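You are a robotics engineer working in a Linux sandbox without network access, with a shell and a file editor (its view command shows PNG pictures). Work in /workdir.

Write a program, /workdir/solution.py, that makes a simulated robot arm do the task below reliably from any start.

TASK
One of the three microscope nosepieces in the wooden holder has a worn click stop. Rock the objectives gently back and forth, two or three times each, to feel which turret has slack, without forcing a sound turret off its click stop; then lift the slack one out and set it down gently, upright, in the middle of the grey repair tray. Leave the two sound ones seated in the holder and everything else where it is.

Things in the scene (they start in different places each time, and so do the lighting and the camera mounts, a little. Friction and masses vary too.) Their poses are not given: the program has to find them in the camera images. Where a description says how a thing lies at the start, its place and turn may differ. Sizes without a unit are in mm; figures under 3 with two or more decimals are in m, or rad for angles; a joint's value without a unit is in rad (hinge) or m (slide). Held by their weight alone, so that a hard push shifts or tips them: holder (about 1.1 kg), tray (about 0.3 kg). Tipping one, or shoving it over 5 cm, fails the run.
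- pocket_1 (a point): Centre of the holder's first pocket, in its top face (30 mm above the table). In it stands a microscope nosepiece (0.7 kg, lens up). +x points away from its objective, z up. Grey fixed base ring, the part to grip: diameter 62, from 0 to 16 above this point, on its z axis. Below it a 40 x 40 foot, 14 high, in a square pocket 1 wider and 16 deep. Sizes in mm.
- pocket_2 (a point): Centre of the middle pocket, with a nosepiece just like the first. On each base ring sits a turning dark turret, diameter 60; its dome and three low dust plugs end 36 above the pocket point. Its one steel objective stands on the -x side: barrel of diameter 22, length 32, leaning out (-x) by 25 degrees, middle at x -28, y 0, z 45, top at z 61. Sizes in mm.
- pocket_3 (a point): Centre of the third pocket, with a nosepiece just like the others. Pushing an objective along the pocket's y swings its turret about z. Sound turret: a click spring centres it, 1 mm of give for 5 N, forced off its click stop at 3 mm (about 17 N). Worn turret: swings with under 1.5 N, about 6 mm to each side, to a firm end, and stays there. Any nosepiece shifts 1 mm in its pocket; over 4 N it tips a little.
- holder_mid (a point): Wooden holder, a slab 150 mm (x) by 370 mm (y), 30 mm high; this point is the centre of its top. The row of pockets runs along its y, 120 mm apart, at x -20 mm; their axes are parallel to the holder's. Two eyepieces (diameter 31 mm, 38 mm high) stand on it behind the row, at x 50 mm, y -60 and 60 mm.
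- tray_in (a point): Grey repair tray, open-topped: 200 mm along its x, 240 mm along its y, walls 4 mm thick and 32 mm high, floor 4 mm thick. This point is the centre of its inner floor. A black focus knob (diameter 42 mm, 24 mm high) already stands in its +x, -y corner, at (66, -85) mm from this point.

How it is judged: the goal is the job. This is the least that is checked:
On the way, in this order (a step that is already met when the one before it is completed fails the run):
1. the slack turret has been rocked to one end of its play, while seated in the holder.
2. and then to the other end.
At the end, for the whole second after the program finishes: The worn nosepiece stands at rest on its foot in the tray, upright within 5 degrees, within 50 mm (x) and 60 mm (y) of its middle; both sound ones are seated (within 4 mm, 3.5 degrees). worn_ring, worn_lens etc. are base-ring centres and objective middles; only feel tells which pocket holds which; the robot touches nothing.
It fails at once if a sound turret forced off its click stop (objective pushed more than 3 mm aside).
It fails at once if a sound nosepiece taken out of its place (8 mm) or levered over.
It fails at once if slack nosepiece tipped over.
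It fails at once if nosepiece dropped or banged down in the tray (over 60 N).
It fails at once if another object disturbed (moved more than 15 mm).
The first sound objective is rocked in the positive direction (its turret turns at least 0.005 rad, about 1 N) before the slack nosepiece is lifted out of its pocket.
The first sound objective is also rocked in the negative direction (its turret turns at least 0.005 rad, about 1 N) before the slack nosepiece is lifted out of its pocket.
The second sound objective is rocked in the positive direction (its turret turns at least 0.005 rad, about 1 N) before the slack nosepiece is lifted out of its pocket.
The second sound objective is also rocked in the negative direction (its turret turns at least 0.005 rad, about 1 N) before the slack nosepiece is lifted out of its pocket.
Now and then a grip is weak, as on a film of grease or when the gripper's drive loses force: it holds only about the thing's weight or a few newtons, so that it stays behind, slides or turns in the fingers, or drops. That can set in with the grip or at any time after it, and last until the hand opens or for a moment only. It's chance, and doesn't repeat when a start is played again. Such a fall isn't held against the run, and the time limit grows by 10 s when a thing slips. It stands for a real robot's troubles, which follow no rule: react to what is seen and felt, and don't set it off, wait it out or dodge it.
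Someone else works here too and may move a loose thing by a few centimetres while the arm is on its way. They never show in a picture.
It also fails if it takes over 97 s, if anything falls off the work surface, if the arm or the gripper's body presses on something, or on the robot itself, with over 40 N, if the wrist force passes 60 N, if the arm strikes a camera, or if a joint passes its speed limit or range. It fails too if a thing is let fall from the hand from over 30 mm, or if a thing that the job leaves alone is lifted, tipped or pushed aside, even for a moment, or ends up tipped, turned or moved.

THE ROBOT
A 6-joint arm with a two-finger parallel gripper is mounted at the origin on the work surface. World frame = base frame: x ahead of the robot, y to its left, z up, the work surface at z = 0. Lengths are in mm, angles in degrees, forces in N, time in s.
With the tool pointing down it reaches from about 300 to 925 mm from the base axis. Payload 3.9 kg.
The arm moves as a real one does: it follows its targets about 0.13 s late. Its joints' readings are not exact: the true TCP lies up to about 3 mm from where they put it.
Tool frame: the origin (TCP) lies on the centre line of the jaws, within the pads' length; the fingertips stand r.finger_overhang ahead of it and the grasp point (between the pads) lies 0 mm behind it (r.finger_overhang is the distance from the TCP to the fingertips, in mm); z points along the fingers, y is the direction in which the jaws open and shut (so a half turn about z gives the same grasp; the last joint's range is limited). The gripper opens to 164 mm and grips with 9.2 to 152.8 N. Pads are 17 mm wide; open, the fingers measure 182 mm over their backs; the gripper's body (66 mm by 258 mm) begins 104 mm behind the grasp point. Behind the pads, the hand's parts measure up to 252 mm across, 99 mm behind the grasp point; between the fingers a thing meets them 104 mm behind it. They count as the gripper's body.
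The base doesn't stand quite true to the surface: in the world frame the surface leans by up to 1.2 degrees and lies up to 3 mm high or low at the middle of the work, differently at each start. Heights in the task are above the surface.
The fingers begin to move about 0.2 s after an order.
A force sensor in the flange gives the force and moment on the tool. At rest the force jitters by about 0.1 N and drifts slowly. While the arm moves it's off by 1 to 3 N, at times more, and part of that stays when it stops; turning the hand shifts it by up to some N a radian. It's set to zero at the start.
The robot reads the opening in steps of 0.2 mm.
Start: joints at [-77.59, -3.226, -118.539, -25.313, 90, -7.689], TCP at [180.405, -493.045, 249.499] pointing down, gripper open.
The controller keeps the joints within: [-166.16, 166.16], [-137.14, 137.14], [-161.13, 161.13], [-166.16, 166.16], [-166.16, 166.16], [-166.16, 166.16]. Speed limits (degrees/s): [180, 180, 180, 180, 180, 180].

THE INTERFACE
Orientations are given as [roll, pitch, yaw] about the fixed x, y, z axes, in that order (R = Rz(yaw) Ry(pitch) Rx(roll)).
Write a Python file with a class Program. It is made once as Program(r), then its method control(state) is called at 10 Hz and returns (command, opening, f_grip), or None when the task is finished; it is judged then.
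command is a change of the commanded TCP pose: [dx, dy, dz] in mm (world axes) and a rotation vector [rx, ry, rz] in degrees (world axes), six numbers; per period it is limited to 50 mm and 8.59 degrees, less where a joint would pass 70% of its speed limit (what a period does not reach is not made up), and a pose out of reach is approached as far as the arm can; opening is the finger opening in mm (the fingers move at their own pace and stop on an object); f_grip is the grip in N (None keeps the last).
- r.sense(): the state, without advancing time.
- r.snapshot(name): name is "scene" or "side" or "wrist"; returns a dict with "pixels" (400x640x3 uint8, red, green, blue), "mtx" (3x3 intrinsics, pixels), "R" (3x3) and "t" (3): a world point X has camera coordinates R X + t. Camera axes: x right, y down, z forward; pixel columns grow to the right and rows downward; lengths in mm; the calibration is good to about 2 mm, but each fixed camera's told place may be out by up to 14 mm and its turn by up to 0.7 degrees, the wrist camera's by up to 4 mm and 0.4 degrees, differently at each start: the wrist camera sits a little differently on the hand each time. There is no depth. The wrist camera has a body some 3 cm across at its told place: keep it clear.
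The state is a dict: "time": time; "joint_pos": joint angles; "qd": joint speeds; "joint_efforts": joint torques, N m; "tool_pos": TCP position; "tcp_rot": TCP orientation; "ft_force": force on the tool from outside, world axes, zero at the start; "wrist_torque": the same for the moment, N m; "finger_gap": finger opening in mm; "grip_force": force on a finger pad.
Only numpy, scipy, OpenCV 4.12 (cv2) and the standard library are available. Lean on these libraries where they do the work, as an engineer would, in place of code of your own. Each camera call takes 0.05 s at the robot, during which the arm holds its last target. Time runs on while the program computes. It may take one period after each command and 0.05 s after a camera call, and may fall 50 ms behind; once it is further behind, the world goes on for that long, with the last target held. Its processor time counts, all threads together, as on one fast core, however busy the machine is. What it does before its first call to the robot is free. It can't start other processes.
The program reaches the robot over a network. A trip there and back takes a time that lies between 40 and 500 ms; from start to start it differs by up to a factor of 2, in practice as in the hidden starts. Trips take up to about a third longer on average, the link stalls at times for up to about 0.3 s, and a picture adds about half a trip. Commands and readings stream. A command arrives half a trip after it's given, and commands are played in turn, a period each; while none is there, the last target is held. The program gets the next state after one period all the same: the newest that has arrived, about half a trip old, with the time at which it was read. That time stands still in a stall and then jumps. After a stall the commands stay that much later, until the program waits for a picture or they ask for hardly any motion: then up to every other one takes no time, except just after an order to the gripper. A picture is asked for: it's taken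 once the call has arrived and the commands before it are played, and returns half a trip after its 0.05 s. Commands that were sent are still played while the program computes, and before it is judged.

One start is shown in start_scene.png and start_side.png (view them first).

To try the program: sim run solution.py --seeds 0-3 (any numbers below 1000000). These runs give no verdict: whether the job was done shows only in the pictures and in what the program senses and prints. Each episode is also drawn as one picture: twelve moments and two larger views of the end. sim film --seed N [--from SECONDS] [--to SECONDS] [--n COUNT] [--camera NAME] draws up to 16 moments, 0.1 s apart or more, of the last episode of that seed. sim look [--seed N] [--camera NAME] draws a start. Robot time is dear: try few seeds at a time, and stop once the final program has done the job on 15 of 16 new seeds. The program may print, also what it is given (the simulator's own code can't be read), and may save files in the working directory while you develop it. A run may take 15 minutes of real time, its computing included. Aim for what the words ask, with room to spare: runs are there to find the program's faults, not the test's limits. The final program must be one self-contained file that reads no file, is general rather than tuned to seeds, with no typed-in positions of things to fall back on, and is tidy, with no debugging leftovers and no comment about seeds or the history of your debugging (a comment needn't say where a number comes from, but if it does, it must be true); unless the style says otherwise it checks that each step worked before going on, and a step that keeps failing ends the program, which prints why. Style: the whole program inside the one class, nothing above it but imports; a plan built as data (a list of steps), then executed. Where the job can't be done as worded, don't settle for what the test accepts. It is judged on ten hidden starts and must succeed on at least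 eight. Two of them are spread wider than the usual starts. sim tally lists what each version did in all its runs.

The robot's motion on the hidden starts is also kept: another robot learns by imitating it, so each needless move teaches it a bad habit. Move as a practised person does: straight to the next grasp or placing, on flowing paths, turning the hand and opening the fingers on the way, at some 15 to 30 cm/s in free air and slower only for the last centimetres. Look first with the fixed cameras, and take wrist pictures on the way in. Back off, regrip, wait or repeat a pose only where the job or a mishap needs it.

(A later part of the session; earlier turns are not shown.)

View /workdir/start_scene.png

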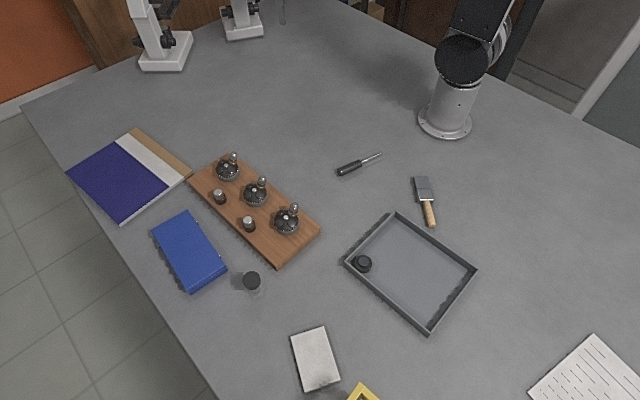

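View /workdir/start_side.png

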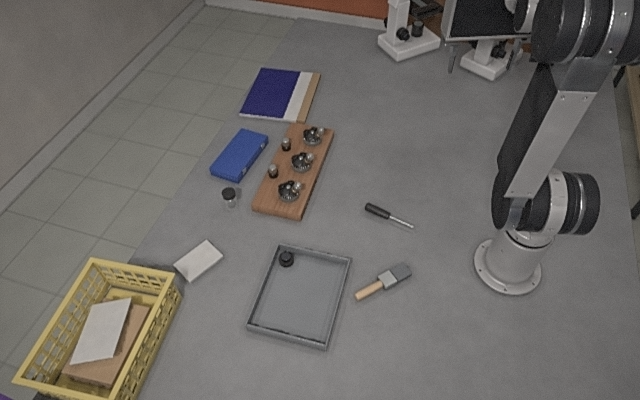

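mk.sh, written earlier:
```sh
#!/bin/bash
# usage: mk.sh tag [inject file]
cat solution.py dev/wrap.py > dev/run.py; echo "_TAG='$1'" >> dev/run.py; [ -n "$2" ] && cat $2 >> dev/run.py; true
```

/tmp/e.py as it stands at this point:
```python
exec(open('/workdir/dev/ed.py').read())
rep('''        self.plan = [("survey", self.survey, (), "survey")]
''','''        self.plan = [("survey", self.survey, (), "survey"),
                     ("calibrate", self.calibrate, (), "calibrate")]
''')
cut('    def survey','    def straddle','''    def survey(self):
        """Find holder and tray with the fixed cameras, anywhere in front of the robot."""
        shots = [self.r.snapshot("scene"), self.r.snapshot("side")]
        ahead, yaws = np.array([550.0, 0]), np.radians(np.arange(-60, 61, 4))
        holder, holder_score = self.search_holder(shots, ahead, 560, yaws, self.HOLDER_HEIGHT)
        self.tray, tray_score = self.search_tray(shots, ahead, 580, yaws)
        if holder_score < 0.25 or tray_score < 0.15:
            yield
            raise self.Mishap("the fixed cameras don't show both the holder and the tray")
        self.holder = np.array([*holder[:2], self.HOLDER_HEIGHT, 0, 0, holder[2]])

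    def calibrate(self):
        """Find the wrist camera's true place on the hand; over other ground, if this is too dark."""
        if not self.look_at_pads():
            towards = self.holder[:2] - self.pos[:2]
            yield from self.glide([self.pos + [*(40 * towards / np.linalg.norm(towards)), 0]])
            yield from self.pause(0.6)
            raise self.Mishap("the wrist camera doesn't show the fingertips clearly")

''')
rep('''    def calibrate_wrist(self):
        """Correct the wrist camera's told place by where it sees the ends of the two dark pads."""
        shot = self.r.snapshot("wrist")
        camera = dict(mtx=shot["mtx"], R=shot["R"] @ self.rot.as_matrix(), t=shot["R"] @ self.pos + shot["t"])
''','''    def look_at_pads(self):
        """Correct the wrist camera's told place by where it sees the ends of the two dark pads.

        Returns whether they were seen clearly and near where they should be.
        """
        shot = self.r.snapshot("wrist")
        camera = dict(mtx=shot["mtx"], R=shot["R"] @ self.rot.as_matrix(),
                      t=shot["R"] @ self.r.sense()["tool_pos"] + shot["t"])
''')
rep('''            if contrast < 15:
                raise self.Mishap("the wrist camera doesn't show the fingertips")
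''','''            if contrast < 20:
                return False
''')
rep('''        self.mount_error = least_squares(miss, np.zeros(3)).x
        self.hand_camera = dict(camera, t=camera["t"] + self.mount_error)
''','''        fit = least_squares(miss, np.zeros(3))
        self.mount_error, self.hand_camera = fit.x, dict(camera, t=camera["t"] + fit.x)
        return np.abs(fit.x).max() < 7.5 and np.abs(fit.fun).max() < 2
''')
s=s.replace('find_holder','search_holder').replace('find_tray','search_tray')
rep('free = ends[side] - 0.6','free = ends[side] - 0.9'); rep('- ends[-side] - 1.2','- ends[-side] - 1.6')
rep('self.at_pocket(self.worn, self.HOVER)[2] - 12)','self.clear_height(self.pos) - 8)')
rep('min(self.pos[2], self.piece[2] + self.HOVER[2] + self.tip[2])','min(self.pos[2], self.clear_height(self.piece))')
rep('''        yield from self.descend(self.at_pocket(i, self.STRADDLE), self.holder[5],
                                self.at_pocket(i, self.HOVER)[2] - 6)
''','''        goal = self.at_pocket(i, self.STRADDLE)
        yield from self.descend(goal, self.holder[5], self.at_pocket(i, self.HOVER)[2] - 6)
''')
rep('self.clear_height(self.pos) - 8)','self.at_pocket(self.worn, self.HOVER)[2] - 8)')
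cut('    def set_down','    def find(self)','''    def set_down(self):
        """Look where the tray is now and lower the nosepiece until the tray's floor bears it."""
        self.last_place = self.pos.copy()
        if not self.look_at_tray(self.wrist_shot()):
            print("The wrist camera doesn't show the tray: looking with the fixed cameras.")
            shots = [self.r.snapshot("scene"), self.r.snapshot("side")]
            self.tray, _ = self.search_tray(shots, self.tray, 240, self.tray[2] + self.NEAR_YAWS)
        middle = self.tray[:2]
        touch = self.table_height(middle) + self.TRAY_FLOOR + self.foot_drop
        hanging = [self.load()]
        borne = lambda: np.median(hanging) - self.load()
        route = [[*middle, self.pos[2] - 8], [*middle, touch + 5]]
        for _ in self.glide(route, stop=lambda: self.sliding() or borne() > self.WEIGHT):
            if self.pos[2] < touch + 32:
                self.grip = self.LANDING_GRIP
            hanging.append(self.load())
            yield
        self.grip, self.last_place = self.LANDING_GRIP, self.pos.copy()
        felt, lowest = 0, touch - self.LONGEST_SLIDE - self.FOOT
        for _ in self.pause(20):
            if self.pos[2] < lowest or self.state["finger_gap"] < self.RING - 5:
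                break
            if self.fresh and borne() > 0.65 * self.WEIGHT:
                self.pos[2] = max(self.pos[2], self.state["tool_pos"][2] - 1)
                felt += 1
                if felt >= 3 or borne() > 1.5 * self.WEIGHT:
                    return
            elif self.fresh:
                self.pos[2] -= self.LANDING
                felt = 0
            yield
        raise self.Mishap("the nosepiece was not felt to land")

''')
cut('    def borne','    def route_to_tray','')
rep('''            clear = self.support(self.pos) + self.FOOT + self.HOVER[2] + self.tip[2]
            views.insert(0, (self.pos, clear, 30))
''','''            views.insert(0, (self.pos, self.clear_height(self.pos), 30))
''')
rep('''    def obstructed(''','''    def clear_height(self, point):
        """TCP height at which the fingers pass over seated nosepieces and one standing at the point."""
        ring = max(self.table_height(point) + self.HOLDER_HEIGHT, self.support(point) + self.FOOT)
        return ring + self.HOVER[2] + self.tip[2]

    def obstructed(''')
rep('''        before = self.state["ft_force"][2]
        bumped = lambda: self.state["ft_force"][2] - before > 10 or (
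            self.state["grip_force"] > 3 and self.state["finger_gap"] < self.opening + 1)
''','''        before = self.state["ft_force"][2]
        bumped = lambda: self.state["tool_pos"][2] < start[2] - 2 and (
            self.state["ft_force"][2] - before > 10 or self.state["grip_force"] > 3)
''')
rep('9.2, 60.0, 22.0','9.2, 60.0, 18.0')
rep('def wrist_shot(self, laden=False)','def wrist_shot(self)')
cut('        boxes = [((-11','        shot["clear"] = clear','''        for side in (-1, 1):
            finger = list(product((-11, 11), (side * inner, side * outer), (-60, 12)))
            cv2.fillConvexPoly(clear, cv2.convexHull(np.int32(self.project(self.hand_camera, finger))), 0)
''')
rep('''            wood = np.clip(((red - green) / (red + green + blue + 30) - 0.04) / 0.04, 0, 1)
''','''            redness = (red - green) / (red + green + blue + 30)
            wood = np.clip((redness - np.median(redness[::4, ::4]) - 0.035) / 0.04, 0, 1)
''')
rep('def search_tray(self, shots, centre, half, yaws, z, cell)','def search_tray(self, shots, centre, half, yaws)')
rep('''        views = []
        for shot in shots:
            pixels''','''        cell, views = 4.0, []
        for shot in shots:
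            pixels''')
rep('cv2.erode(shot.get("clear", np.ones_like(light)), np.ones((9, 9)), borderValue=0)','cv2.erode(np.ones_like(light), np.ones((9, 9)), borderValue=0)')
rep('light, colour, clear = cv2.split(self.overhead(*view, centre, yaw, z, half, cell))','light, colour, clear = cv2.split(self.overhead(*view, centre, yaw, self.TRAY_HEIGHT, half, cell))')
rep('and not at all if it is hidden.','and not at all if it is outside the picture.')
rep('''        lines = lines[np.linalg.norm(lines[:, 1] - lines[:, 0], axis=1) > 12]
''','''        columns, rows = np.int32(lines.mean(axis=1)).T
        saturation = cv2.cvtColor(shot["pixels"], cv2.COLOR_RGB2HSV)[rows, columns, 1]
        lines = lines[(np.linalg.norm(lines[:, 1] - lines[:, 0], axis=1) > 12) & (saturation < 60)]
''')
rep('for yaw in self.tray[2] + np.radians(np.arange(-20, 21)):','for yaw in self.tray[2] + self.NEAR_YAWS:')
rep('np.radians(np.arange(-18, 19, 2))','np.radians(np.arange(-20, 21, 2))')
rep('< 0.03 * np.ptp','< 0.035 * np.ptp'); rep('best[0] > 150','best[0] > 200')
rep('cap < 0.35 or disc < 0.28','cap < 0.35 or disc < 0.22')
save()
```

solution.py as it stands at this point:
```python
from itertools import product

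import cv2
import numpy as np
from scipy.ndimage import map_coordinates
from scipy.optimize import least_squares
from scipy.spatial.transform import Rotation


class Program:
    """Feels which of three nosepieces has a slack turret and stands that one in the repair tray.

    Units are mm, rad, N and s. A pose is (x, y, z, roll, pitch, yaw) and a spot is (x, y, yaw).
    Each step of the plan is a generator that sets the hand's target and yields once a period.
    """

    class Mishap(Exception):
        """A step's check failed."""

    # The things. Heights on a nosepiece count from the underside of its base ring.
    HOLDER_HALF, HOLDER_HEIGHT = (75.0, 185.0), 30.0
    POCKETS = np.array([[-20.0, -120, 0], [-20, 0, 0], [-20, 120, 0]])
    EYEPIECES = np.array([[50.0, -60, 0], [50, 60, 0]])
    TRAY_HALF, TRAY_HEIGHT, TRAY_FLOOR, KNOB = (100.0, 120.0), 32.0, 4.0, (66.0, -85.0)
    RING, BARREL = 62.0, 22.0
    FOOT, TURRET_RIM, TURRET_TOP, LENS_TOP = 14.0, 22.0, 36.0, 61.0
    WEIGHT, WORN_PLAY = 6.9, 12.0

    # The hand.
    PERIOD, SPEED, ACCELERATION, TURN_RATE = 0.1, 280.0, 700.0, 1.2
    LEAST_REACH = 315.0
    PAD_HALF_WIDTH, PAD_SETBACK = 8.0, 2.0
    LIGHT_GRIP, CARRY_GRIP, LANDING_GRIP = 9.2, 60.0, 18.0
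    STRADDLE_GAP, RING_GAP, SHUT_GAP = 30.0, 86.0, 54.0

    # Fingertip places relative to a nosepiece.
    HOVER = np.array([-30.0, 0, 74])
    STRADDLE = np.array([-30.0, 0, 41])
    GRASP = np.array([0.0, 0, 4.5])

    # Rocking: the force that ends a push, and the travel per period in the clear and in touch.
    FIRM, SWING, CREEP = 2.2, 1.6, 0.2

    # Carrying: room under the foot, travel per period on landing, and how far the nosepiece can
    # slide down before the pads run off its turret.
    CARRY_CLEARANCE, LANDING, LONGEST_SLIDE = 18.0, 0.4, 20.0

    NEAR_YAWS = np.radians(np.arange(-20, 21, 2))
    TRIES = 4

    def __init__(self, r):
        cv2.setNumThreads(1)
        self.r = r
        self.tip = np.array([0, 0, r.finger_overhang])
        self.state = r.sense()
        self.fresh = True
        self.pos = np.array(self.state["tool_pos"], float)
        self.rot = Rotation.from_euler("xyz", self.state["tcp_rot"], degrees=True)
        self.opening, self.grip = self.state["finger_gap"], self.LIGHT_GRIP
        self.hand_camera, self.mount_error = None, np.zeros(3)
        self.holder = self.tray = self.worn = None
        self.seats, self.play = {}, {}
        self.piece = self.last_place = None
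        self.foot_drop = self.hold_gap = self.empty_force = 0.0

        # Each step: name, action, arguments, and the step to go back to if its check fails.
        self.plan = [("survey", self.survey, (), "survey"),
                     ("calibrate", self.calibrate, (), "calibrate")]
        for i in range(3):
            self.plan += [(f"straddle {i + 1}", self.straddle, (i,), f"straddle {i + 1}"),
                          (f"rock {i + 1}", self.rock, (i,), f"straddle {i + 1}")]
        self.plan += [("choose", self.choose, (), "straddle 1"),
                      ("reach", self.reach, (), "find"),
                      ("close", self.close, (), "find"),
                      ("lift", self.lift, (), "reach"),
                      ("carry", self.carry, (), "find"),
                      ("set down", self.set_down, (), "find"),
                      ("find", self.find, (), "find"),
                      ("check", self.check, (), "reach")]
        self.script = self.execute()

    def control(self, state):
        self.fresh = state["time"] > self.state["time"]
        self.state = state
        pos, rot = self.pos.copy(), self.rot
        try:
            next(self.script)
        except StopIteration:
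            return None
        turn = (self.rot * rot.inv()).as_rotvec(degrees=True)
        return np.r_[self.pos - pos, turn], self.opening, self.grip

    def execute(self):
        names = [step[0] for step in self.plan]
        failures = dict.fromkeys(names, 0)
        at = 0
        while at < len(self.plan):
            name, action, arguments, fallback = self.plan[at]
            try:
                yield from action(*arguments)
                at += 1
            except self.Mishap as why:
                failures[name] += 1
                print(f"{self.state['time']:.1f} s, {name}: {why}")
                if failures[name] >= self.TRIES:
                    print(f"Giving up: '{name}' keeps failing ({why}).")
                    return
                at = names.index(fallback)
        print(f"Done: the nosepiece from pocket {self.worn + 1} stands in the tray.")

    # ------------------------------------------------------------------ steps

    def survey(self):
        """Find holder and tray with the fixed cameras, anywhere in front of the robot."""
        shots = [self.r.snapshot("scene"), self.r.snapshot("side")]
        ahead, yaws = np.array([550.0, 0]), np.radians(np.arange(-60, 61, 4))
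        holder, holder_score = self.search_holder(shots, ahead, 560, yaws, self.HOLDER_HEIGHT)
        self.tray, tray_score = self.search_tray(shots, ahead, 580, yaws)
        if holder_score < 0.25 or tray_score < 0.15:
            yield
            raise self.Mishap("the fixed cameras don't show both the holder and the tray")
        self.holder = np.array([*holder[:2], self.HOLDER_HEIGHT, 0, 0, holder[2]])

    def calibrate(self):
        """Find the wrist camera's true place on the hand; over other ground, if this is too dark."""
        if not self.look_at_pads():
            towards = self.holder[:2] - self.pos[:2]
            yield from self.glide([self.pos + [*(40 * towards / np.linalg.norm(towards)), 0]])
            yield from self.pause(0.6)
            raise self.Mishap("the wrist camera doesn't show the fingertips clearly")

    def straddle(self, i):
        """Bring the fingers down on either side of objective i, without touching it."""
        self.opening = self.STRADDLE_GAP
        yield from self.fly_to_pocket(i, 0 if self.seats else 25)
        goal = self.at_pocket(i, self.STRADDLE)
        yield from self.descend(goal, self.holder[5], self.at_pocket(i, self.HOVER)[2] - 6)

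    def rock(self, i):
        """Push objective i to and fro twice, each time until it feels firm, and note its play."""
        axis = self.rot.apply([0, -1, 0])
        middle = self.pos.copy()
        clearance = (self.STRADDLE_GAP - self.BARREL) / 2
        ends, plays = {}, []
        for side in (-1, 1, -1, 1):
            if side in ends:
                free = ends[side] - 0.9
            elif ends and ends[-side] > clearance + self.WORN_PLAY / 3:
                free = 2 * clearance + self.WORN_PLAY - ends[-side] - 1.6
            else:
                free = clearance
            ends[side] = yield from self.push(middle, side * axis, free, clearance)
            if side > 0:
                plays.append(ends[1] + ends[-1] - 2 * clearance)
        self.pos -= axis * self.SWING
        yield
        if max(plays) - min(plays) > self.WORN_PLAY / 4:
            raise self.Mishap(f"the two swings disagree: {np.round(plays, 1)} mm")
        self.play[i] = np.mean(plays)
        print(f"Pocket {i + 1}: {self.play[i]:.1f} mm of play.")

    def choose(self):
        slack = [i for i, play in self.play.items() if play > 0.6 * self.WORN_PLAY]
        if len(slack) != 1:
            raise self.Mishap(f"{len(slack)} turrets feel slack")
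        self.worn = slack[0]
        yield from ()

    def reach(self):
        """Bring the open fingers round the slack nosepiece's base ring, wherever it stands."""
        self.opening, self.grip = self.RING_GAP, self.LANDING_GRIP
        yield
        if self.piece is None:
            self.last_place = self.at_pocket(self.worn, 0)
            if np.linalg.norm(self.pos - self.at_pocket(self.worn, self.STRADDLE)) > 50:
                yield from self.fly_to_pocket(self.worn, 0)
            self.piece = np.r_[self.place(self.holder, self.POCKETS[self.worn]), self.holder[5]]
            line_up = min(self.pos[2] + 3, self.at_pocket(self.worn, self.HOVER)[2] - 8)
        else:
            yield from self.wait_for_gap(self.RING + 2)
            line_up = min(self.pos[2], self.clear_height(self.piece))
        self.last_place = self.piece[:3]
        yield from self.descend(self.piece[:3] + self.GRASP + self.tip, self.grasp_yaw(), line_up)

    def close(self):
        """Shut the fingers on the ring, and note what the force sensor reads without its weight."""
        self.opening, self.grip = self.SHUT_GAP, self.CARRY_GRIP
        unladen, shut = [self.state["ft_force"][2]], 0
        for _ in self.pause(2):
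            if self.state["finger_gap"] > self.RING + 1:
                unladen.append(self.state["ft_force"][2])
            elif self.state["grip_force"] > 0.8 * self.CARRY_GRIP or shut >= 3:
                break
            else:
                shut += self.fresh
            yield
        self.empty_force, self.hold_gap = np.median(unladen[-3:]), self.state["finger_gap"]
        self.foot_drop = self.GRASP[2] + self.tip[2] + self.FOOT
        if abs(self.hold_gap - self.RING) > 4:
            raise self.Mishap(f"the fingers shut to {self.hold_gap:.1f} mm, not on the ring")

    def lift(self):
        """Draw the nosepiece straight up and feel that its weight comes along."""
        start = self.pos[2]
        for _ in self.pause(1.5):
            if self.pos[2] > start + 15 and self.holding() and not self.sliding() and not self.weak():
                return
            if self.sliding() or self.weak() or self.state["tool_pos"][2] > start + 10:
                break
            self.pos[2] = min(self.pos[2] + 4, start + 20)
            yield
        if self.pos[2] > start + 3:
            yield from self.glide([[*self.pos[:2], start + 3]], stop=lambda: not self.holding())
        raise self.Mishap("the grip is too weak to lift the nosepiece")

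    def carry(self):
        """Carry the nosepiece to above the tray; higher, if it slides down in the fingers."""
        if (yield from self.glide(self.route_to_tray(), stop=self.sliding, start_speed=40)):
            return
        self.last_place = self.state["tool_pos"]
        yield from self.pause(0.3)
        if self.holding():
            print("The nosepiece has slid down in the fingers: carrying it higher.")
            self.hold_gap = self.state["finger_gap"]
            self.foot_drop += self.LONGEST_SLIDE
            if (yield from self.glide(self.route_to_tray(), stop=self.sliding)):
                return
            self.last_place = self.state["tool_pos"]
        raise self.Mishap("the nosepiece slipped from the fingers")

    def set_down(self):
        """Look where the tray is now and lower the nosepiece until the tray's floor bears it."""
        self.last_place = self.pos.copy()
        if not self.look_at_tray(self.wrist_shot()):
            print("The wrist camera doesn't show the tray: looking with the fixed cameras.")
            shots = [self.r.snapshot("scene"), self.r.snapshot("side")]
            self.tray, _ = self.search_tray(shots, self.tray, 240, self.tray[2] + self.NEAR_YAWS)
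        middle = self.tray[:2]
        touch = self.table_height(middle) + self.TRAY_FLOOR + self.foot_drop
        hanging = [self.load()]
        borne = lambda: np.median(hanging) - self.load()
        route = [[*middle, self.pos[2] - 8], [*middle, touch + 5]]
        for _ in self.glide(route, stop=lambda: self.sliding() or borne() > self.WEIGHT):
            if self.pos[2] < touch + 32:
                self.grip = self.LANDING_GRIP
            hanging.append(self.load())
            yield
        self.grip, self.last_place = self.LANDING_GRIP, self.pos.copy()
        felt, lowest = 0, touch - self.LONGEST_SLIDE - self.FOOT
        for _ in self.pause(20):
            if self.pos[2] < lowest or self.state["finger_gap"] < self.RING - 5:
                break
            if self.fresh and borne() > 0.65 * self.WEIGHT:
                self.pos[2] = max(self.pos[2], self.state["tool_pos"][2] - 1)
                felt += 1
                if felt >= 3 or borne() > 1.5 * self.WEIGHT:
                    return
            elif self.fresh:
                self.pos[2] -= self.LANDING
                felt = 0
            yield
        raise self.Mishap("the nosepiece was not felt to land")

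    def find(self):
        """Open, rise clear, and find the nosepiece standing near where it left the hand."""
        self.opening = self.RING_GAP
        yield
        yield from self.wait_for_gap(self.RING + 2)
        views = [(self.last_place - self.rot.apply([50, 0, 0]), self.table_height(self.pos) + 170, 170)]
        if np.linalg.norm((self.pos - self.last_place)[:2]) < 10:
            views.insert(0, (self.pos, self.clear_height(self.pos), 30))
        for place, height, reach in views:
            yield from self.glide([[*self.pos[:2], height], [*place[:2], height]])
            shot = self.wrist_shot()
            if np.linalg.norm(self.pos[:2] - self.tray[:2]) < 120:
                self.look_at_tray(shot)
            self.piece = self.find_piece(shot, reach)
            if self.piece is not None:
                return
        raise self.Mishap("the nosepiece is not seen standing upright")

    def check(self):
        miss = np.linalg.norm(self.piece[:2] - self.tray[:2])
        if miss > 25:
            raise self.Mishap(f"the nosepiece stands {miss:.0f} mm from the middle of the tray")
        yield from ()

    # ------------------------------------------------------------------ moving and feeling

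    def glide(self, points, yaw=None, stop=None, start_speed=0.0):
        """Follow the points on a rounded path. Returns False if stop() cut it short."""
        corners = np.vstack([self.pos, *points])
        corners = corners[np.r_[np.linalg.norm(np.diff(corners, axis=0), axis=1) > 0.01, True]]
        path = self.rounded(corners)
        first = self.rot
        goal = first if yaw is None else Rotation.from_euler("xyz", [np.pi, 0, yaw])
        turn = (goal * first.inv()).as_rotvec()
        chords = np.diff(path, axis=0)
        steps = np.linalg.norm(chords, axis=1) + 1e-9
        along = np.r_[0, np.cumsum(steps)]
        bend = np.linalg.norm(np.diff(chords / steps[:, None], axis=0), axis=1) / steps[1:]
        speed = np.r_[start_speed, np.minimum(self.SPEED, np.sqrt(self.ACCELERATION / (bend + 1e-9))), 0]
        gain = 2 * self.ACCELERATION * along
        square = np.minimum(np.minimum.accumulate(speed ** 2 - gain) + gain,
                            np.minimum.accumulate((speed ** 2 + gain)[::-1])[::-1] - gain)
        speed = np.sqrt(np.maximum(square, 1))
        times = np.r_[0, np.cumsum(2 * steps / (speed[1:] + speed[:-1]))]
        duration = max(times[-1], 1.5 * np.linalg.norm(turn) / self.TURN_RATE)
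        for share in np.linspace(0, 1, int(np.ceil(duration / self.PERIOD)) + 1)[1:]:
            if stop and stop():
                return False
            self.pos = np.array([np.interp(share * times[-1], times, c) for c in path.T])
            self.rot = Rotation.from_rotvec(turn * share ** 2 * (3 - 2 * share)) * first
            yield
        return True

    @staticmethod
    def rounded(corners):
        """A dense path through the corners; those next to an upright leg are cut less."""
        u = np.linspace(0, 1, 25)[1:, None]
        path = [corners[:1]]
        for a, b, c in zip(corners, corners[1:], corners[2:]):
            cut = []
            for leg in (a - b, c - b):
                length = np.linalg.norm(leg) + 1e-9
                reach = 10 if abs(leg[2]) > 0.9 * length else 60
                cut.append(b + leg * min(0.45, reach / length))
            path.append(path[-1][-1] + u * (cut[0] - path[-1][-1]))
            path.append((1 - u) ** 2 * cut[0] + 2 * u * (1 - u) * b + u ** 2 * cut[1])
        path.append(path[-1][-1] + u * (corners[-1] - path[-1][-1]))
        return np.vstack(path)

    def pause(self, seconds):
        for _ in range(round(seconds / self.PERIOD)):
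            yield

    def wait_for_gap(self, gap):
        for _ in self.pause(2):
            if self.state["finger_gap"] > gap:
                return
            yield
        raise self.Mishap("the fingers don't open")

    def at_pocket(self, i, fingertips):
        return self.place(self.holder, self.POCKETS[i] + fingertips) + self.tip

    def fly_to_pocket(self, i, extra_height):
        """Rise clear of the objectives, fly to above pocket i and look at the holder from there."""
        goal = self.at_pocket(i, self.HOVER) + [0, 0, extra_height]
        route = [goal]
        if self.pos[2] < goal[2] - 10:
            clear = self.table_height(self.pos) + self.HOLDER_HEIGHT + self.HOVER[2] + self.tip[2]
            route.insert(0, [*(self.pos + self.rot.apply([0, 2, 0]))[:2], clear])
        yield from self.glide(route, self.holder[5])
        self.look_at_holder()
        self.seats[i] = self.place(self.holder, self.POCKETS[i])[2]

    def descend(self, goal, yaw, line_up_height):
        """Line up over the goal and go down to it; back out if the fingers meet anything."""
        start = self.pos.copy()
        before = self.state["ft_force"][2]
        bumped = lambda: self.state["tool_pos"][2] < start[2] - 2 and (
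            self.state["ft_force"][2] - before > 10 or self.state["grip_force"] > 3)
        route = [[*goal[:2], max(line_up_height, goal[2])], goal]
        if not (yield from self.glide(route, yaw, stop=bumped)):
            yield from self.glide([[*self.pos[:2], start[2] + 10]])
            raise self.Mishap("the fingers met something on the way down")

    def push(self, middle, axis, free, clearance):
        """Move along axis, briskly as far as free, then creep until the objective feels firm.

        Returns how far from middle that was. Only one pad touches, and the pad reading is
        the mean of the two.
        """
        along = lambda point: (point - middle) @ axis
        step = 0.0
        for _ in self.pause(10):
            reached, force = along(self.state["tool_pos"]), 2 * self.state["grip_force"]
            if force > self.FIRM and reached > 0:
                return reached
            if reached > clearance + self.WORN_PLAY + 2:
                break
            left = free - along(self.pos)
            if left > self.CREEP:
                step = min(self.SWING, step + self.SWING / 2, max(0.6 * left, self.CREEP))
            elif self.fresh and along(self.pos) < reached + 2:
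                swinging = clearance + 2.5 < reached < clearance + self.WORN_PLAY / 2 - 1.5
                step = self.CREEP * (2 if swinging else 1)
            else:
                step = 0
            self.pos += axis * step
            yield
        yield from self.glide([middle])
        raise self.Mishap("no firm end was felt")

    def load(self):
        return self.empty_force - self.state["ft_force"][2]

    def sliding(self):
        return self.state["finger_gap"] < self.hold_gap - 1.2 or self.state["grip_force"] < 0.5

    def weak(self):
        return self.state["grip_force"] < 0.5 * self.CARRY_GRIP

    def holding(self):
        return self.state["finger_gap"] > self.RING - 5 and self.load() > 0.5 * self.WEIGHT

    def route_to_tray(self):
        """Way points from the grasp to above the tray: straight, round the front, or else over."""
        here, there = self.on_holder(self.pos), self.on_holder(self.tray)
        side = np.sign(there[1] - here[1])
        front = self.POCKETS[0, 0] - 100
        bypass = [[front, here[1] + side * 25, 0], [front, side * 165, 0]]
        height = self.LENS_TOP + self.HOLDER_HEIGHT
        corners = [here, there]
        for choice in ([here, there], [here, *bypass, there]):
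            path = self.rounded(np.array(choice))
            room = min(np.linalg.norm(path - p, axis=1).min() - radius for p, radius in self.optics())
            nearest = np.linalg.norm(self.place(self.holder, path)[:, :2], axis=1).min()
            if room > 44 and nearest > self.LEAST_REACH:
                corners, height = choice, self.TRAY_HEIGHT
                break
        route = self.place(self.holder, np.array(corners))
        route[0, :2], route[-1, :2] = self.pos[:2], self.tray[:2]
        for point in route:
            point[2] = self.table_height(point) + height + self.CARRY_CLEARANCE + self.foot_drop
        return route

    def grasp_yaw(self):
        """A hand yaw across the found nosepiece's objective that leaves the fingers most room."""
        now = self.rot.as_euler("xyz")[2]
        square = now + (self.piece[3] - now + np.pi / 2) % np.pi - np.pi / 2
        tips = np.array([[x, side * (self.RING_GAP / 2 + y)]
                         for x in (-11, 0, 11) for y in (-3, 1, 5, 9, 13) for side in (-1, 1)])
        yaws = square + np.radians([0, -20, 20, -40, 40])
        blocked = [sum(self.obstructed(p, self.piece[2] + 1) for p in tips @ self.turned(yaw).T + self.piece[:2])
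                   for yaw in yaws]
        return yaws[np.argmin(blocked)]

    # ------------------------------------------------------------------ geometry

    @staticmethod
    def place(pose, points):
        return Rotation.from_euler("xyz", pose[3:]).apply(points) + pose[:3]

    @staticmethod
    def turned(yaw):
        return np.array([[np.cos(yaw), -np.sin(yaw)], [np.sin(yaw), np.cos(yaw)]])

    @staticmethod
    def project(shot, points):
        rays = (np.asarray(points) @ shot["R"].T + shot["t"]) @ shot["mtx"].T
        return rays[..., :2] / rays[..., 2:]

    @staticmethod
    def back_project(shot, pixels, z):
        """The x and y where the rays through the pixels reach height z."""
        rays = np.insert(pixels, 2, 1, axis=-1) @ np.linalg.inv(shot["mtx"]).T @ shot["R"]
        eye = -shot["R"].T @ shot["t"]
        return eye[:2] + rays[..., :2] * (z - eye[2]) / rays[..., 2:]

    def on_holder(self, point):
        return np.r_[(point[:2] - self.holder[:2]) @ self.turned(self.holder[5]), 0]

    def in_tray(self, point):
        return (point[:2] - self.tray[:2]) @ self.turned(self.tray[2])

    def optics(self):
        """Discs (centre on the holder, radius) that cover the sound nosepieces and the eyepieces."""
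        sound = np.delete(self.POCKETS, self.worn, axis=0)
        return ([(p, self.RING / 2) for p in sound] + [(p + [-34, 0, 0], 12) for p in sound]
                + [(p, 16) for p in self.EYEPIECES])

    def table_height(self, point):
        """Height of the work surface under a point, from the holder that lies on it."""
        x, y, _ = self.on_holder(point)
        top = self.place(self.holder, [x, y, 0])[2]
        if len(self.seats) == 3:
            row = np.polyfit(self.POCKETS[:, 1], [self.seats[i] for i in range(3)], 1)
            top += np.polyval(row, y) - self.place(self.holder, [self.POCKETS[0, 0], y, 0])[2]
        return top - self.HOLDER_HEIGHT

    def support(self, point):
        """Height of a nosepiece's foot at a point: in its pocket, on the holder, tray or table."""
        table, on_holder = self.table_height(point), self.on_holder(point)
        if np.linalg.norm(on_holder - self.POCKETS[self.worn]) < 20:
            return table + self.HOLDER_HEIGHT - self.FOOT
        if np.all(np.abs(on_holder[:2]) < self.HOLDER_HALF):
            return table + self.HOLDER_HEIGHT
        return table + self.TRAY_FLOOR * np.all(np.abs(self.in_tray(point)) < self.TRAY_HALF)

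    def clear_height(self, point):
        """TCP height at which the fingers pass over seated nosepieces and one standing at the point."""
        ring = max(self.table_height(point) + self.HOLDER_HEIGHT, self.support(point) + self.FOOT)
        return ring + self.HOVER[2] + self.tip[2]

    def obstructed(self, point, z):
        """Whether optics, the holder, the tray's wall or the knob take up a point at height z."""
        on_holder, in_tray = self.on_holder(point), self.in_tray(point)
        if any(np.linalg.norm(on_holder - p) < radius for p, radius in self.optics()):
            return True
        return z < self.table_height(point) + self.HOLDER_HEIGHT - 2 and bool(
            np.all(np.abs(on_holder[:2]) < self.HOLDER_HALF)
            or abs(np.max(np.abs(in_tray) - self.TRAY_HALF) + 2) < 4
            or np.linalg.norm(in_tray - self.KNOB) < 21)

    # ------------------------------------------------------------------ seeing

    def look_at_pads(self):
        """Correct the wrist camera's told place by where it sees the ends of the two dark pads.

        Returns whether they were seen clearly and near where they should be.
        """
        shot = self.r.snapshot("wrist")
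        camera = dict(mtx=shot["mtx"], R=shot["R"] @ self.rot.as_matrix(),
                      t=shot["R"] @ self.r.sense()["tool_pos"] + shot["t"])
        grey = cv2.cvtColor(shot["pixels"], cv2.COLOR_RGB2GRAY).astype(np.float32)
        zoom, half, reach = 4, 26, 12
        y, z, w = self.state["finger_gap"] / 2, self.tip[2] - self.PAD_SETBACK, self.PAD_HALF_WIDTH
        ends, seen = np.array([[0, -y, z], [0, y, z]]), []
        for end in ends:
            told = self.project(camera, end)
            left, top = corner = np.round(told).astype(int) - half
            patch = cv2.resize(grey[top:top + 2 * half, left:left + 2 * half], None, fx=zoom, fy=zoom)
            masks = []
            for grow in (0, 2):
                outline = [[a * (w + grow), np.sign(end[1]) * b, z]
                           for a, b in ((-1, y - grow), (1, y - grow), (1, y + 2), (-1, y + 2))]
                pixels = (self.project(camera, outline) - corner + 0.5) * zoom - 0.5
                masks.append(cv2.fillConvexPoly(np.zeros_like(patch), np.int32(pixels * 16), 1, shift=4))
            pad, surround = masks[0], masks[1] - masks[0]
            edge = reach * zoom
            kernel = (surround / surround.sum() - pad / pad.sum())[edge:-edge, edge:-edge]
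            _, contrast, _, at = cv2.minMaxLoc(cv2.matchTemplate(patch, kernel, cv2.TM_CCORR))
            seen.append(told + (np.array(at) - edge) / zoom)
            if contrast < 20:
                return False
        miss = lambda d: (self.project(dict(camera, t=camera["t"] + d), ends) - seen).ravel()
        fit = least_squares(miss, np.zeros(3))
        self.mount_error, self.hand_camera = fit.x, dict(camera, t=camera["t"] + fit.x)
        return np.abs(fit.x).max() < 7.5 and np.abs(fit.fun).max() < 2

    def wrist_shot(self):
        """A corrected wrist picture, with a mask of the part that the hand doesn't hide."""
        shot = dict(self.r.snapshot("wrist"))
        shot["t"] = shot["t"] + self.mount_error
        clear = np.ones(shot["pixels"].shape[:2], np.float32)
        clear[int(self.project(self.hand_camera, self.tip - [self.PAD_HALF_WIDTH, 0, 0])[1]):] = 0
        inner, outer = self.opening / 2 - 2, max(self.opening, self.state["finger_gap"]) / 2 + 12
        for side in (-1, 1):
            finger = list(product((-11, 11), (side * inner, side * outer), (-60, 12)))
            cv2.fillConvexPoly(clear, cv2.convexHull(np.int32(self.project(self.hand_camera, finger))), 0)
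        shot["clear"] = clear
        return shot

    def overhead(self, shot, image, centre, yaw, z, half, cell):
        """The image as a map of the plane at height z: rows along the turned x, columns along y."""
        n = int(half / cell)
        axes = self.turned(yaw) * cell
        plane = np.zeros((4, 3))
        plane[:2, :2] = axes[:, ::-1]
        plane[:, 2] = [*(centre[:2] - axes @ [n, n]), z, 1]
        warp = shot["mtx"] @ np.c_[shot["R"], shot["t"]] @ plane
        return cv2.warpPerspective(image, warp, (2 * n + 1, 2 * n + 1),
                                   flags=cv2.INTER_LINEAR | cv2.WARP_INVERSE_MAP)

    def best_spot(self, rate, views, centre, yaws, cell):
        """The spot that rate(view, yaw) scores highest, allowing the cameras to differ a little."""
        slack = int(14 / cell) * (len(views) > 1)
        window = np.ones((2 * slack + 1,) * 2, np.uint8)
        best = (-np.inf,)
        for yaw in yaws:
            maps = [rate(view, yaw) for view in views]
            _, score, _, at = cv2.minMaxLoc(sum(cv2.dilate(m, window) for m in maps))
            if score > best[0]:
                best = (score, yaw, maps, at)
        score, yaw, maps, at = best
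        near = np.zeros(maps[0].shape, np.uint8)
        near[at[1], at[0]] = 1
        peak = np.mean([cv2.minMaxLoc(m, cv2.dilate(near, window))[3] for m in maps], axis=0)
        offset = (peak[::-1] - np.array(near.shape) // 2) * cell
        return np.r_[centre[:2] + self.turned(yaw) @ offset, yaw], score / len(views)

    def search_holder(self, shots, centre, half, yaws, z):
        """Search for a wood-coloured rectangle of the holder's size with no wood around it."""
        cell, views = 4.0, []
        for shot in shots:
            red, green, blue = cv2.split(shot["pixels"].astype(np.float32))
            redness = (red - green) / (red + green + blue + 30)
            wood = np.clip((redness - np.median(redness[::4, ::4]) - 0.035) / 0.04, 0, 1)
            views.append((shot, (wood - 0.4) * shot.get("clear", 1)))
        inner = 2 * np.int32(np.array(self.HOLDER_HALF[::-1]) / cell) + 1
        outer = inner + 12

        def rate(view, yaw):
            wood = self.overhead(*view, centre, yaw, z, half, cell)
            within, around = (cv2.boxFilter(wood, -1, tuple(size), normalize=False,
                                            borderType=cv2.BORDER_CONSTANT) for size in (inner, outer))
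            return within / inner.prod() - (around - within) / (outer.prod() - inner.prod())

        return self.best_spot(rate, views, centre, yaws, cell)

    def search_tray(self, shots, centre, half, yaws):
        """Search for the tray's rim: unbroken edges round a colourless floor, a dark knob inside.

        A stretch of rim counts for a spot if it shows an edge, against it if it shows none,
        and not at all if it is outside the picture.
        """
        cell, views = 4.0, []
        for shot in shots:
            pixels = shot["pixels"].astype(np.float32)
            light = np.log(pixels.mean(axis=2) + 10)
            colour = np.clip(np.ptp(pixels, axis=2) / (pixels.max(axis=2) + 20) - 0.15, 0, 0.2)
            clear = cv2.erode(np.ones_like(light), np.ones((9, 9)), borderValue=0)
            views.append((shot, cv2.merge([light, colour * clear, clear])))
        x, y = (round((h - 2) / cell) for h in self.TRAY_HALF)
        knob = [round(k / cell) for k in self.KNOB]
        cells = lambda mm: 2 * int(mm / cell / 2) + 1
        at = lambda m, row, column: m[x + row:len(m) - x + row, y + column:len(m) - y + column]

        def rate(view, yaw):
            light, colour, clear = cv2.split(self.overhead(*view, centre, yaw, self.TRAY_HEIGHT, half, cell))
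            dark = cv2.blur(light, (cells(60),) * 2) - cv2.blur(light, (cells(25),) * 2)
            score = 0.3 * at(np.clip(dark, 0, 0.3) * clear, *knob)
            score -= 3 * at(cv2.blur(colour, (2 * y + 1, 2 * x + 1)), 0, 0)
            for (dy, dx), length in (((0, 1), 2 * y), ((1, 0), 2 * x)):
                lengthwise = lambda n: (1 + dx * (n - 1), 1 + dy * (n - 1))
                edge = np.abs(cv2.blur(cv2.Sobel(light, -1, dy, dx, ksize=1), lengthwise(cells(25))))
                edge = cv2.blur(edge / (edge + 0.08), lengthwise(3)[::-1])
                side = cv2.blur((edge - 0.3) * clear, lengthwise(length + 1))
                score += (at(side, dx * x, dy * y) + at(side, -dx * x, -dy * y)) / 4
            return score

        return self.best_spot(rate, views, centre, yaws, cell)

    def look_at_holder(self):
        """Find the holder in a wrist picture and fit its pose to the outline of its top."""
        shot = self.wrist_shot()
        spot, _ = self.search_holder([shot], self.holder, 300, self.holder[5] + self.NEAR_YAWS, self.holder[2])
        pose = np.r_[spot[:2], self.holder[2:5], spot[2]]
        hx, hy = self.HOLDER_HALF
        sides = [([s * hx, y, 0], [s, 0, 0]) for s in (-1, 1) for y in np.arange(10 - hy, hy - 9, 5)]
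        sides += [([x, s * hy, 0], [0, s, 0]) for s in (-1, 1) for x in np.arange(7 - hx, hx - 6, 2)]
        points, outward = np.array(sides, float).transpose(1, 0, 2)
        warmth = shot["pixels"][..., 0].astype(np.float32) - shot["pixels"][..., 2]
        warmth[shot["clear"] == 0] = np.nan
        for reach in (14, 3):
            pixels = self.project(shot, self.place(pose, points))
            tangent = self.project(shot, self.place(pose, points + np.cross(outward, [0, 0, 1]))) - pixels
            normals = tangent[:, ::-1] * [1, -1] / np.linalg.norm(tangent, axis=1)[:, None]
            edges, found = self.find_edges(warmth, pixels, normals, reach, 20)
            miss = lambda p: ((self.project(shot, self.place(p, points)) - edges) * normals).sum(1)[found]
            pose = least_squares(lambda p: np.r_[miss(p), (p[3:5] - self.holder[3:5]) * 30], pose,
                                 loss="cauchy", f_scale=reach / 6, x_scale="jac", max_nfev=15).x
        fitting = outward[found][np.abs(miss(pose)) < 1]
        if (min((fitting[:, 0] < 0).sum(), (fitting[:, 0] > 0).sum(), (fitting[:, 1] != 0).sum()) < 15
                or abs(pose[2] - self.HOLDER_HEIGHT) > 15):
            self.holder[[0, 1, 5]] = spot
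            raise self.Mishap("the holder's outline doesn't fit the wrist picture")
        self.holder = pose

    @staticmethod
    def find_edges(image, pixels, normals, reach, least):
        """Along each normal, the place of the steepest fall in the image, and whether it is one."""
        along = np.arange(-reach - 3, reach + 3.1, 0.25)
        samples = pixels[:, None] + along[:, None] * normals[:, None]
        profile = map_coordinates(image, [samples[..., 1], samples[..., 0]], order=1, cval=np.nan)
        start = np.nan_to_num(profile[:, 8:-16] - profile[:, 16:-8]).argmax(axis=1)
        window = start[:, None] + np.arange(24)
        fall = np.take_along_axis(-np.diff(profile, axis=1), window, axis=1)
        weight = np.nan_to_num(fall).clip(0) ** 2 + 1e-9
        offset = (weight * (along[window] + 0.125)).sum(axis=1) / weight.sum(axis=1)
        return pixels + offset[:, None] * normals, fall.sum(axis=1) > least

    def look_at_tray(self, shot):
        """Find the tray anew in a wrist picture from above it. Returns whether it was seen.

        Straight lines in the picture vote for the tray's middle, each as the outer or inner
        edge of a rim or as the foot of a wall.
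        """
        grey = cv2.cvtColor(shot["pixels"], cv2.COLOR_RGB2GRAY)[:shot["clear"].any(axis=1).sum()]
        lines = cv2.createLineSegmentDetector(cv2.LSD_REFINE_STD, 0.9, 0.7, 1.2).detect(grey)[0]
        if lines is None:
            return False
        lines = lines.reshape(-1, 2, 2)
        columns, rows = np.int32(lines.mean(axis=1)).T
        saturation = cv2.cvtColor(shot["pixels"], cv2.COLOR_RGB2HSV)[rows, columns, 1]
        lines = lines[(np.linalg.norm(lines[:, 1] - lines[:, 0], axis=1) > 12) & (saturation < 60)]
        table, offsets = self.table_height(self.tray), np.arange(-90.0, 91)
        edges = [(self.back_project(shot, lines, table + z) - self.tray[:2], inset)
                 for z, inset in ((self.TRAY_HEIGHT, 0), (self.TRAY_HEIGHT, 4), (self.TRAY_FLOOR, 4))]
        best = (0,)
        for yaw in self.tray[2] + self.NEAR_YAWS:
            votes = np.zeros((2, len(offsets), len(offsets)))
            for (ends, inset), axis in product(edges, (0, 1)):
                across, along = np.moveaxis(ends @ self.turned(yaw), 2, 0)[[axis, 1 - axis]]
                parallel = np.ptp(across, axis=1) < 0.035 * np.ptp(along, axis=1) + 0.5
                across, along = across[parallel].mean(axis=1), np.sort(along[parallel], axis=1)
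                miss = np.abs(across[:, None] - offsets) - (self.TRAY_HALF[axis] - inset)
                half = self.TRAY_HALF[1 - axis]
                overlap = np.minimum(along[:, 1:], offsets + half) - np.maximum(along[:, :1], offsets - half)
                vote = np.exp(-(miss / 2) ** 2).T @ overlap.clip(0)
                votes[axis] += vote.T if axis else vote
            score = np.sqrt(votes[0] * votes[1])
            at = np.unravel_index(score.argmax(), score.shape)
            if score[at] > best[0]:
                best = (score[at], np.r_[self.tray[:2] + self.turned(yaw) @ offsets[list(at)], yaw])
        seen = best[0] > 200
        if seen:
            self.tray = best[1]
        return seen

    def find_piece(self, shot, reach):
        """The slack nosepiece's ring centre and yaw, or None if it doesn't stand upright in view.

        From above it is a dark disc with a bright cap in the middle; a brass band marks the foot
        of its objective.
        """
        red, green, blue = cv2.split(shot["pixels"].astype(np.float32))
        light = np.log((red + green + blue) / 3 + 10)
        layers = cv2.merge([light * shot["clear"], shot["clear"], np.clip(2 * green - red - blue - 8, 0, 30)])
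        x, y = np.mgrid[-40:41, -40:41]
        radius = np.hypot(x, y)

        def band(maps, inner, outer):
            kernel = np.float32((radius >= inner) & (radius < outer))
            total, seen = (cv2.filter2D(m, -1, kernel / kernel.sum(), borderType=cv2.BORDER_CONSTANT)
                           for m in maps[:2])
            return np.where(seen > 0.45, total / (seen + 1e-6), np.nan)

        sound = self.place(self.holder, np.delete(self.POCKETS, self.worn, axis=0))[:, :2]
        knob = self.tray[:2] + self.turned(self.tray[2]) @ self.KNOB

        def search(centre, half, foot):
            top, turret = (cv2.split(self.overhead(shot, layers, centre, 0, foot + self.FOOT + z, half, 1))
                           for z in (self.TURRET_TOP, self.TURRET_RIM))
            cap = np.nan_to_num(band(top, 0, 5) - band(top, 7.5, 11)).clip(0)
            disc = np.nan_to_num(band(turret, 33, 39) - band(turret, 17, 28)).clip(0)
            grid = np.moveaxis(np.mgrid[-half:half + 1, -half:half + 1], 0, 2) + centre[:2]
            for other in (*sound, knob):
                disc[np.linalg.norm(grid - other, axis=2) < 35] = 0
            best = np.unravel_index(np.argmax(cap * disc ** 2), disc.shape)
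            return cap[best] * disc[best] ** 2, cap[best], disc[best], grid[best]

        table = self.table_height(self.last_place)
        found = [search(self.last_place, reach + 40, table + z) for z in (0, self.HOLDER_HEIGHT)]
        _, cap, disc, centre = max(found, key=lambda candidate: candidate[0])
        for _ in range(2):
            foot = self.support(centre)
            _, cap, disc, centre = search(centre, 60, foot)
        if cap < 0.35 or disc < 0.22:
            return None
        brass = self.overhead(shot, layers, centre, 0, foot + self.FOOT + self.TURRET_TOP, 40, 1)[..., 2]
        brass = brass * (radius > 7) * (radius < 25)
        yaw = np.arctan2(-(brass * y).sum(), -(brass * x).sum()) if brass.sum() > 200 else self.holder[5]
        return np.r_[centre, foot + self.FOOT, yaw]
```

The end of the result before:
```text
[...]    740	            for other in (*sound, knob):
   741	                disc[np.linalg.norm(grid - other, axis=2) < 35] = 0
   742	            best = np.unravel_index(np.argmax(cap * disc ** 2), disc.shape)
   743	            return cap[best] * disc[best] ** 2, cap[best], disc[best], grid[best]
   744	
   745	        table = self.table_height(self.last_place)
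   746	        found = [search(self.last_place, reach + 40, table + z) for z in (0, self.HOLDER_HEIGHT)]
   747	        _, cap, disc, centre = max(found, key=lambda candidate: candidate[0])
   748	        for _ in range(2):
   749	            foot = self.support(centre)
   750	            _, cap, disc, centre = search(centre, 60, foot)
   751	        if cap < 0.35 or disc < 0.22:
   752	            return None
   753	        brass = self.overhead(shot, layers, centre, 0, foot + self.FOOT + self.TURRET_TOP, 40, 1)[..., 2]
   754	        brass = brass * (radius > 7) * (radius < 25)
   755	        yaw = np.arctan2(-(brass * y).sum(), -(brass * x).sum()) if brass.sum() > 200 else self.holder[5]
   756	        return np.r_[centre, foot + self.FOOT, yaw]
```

```bash
cd /workdir; cat > /tmp/e.py <<'E'
exec(open('/workdir/dev/ed.py').read())
rep('yield from action(*arguments)','yield from action(*arguments) or ()')
s=s.replace('        yield from ()\n','')
rep('''            yield
            raise self.Mishap("the fixed''','''            raise self.Mishap("the fixed''')
rep('Each step of the plan is a generator that sets','A step of the plan that moves is a generator: it sets')
rep('''        if self.pos[2] > start + 3:
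            yield from self.glide([[*self.pos[:2], start + 3]], stop=lambda: not self.holding())
''','''        if self.holding():
            yield from self.land(self.WEIGHT, start)
''')
cut('    def set_down','    def find(self)','''    def set_down(self):
        """Look where the tray is now and lower the nosepiece until the tray's floor bears it."""
        if not self.look_at_tray(self.wrist_shot()):
            print("The wrist camera doesn't show the tray: looking with the fixed cameras.")
            shots = [self.r.snapshot("scene"), self.r.snapshot("side")]
            spot, score = self.search_tray(shots, self.tray, 240, self.tray[2] + self.NEAR_YAWS)
            if score > 0.15:
                self.tray = spot
        middle = self.tray[:2]
        touch = self.table_height(middle) + self.TRAY_FLOOR + self.foot_drop
        loads = [self.load()]
        upset = lambda: self.sliding() or self.load() < np.median(loads) - self.WEIGHT
        for _ in self.glide([[*middle, self.pos[2] - 8], [*middle, touch + 5]], stop=upset):
            if self.pos[2] < touch + 32:
                self.grip = self.LANDING_GRIP
            loads.append(self.load())
            yield
        self.last_place = self.pos.copy()
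        if not (yield from self.land(np.median(loads), touch - self.LONGEST_SLIDE - self.FOOT)):
            raise self.Mishap("the nosepiece was not felt to land")

''')
rep('''    def route_to_tray(''','''    def land(self, hanging_load, lowest):
        """Creep down until the nosepiece is borne from below. Returns whether that was felt.

        The grip is eased so that an early landing slides the nosepiece in the fingers
        instead of pressing it down.
        """
        self.grip, felt = self.LANDING_GRIP, 0
        for _ in self.pause(20):
            if self.pos[2] < lowest or self.state["finger_gap"] < self.RING - 5:
                break
            borne = hanging_load - self.load()
            if self.fresh and borne > 0.65 * self.WEIGHT:
                self.pos[2] = max(self.pos[2], self.state["tool_pos"][2] - 1)
                felt += 1
                if felt >= 3 or borne > 1.5 * self.WEIGHT:
                    return True
            elif self.fresh:
                self.pos[2] -= self.LANDING
                felt = 0
            yield
        return False

    def route_to_tray(''')
rep('''    # The hand.
''','''    # The hand. The dark pads that the wrist camera sees end PAD_SETBACK short of the fingertips.
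''')
rep('''    def choose(self):
''','''    def choose(self):
        """Exactly one turret must have shown most of a worn one's play."""
''')
rep('''    def check(self):
''','''    def check(self):
        """The job is done only if the nosepiece was seen in the middle of the tray."""
''')
save()
E
python3 /tmp/e.py
cat >> dev/inj.py <<'E'
    def survey(s):
        super().survey(); s.holder[[0,1,5]]+=s.case.get('shift',[0,0,0])
    def close(s):
        yield from super().close()
        s.foot_drop-=s.case.get('early',0)
E
cat > dev/cases.txt <<'E'
dict(pocket=2,step='',at=0,n=0,gap=0,early=10,shift=[50,-20,.2])
dict(pocket=1,step='carry',at=2,n=2,gap=63,shift=[-40,35,-.2])
dict(pocket=0,step='lift',at=2,n=1,gap=62.5,shift=[0,-55,0])
dict(pocket=2,step='set down',at=5,n=3,gap=64)
E
dev/mk.sh e dev/inj.py; sim run dev/run.py --seeds 20-23 | grep -v drawn;python3 - <<'E'
import cv2,numpy as np,glob
ims=[cv2.imread(sorted(glob.glob('pics/film_*_%d.png'%s))[-1])[675:] for s in (20,21,22,23)]
cv2.imwrite('pics/t3.png',cv2.resize(np.vstack([np.hstack(ims[:2]),np.hstack(ims[2:])]),None,fx=.8,fy=.8,interpolation=cv2.INTER_AREA))
E
```

View /workdir/pics/t3.png

```text
seed 20: ran (15.75 s, 0.28 s of it while the program computed)
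  peaks (forces smoothed over 0.04 s; joint_speed as a share of its limit): {'wrist_N': 33.66, 'joint_speed': 0.21}
  printed:
    {'pocket': 2, 'step': '', 'at': 0, 'n': 0, 'gap': 0, 'early': 10, 'shift': [50, -20, 0.2]}
    3.0 s, straddle 1: the holder's outline doesn't fit the wrist picture
    Done: the nosepiece from pocket 3 stands in the tray.
    /workdir/data/r_e_26724.pkl
seed 21: ran (21.07 s, 0.26 s of it while the program computed)
  peaks (forces smoothed over 0.04 s; joint_speed as a share of its limit): {'wrist_N': 8.04, 'joint_speed': 0.2}
  printed:
    {'pocket': 0, 'step': 'lift', 'at': 2, 'n': 1, 'gap': 62.5, 'shift': [0, -55, 0]}
    13.0 s, lift: the grip is too weak to lift the nosepiece
    Done: the nosepiece from pocket 1 stands in the tray.
    /workdir/data/r_e_26727.pkl
seed 22: ran (24.76 s, 0.42 s of it while the program computed)
  peaks (forces smoothed over 0.04 s; joint_speed as a share of its limit): {'wrist_N': 11.16, 'joint_speed': 0.25}
  printed:
    {'pocket': 1, 'step': 'carry', 'at': 2, 'n': 2, 'gap': 63, 'shift': [-40, 35, -0.2]}
    12.0 s, carry: the nosepiece slipped from the fingers
    13.3 s, check: the nosepiece stands 439 mm from the middle of the tray
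    Done: the nosepiece from pocket 2 stands in the tray.
    /workdir/data/r_e_26728.pkl
seed 23: ran (17.37 s, 0.25 s of it while the program computed)
  peaks (forces smoothed over 0.04 s; joint_speed as a share of its limit): {'wrist_N': 9.21, 'joint_speed': 0.24}
  printed:
    {'pocket': 2, 'step': 'set down', 'at': 5, 'n': 3, 'gap': 64}
    Done: the nosepiece from pocket 3 stands in the tray.
    /workdir/data/r_e_26730.pkl
4 run
```

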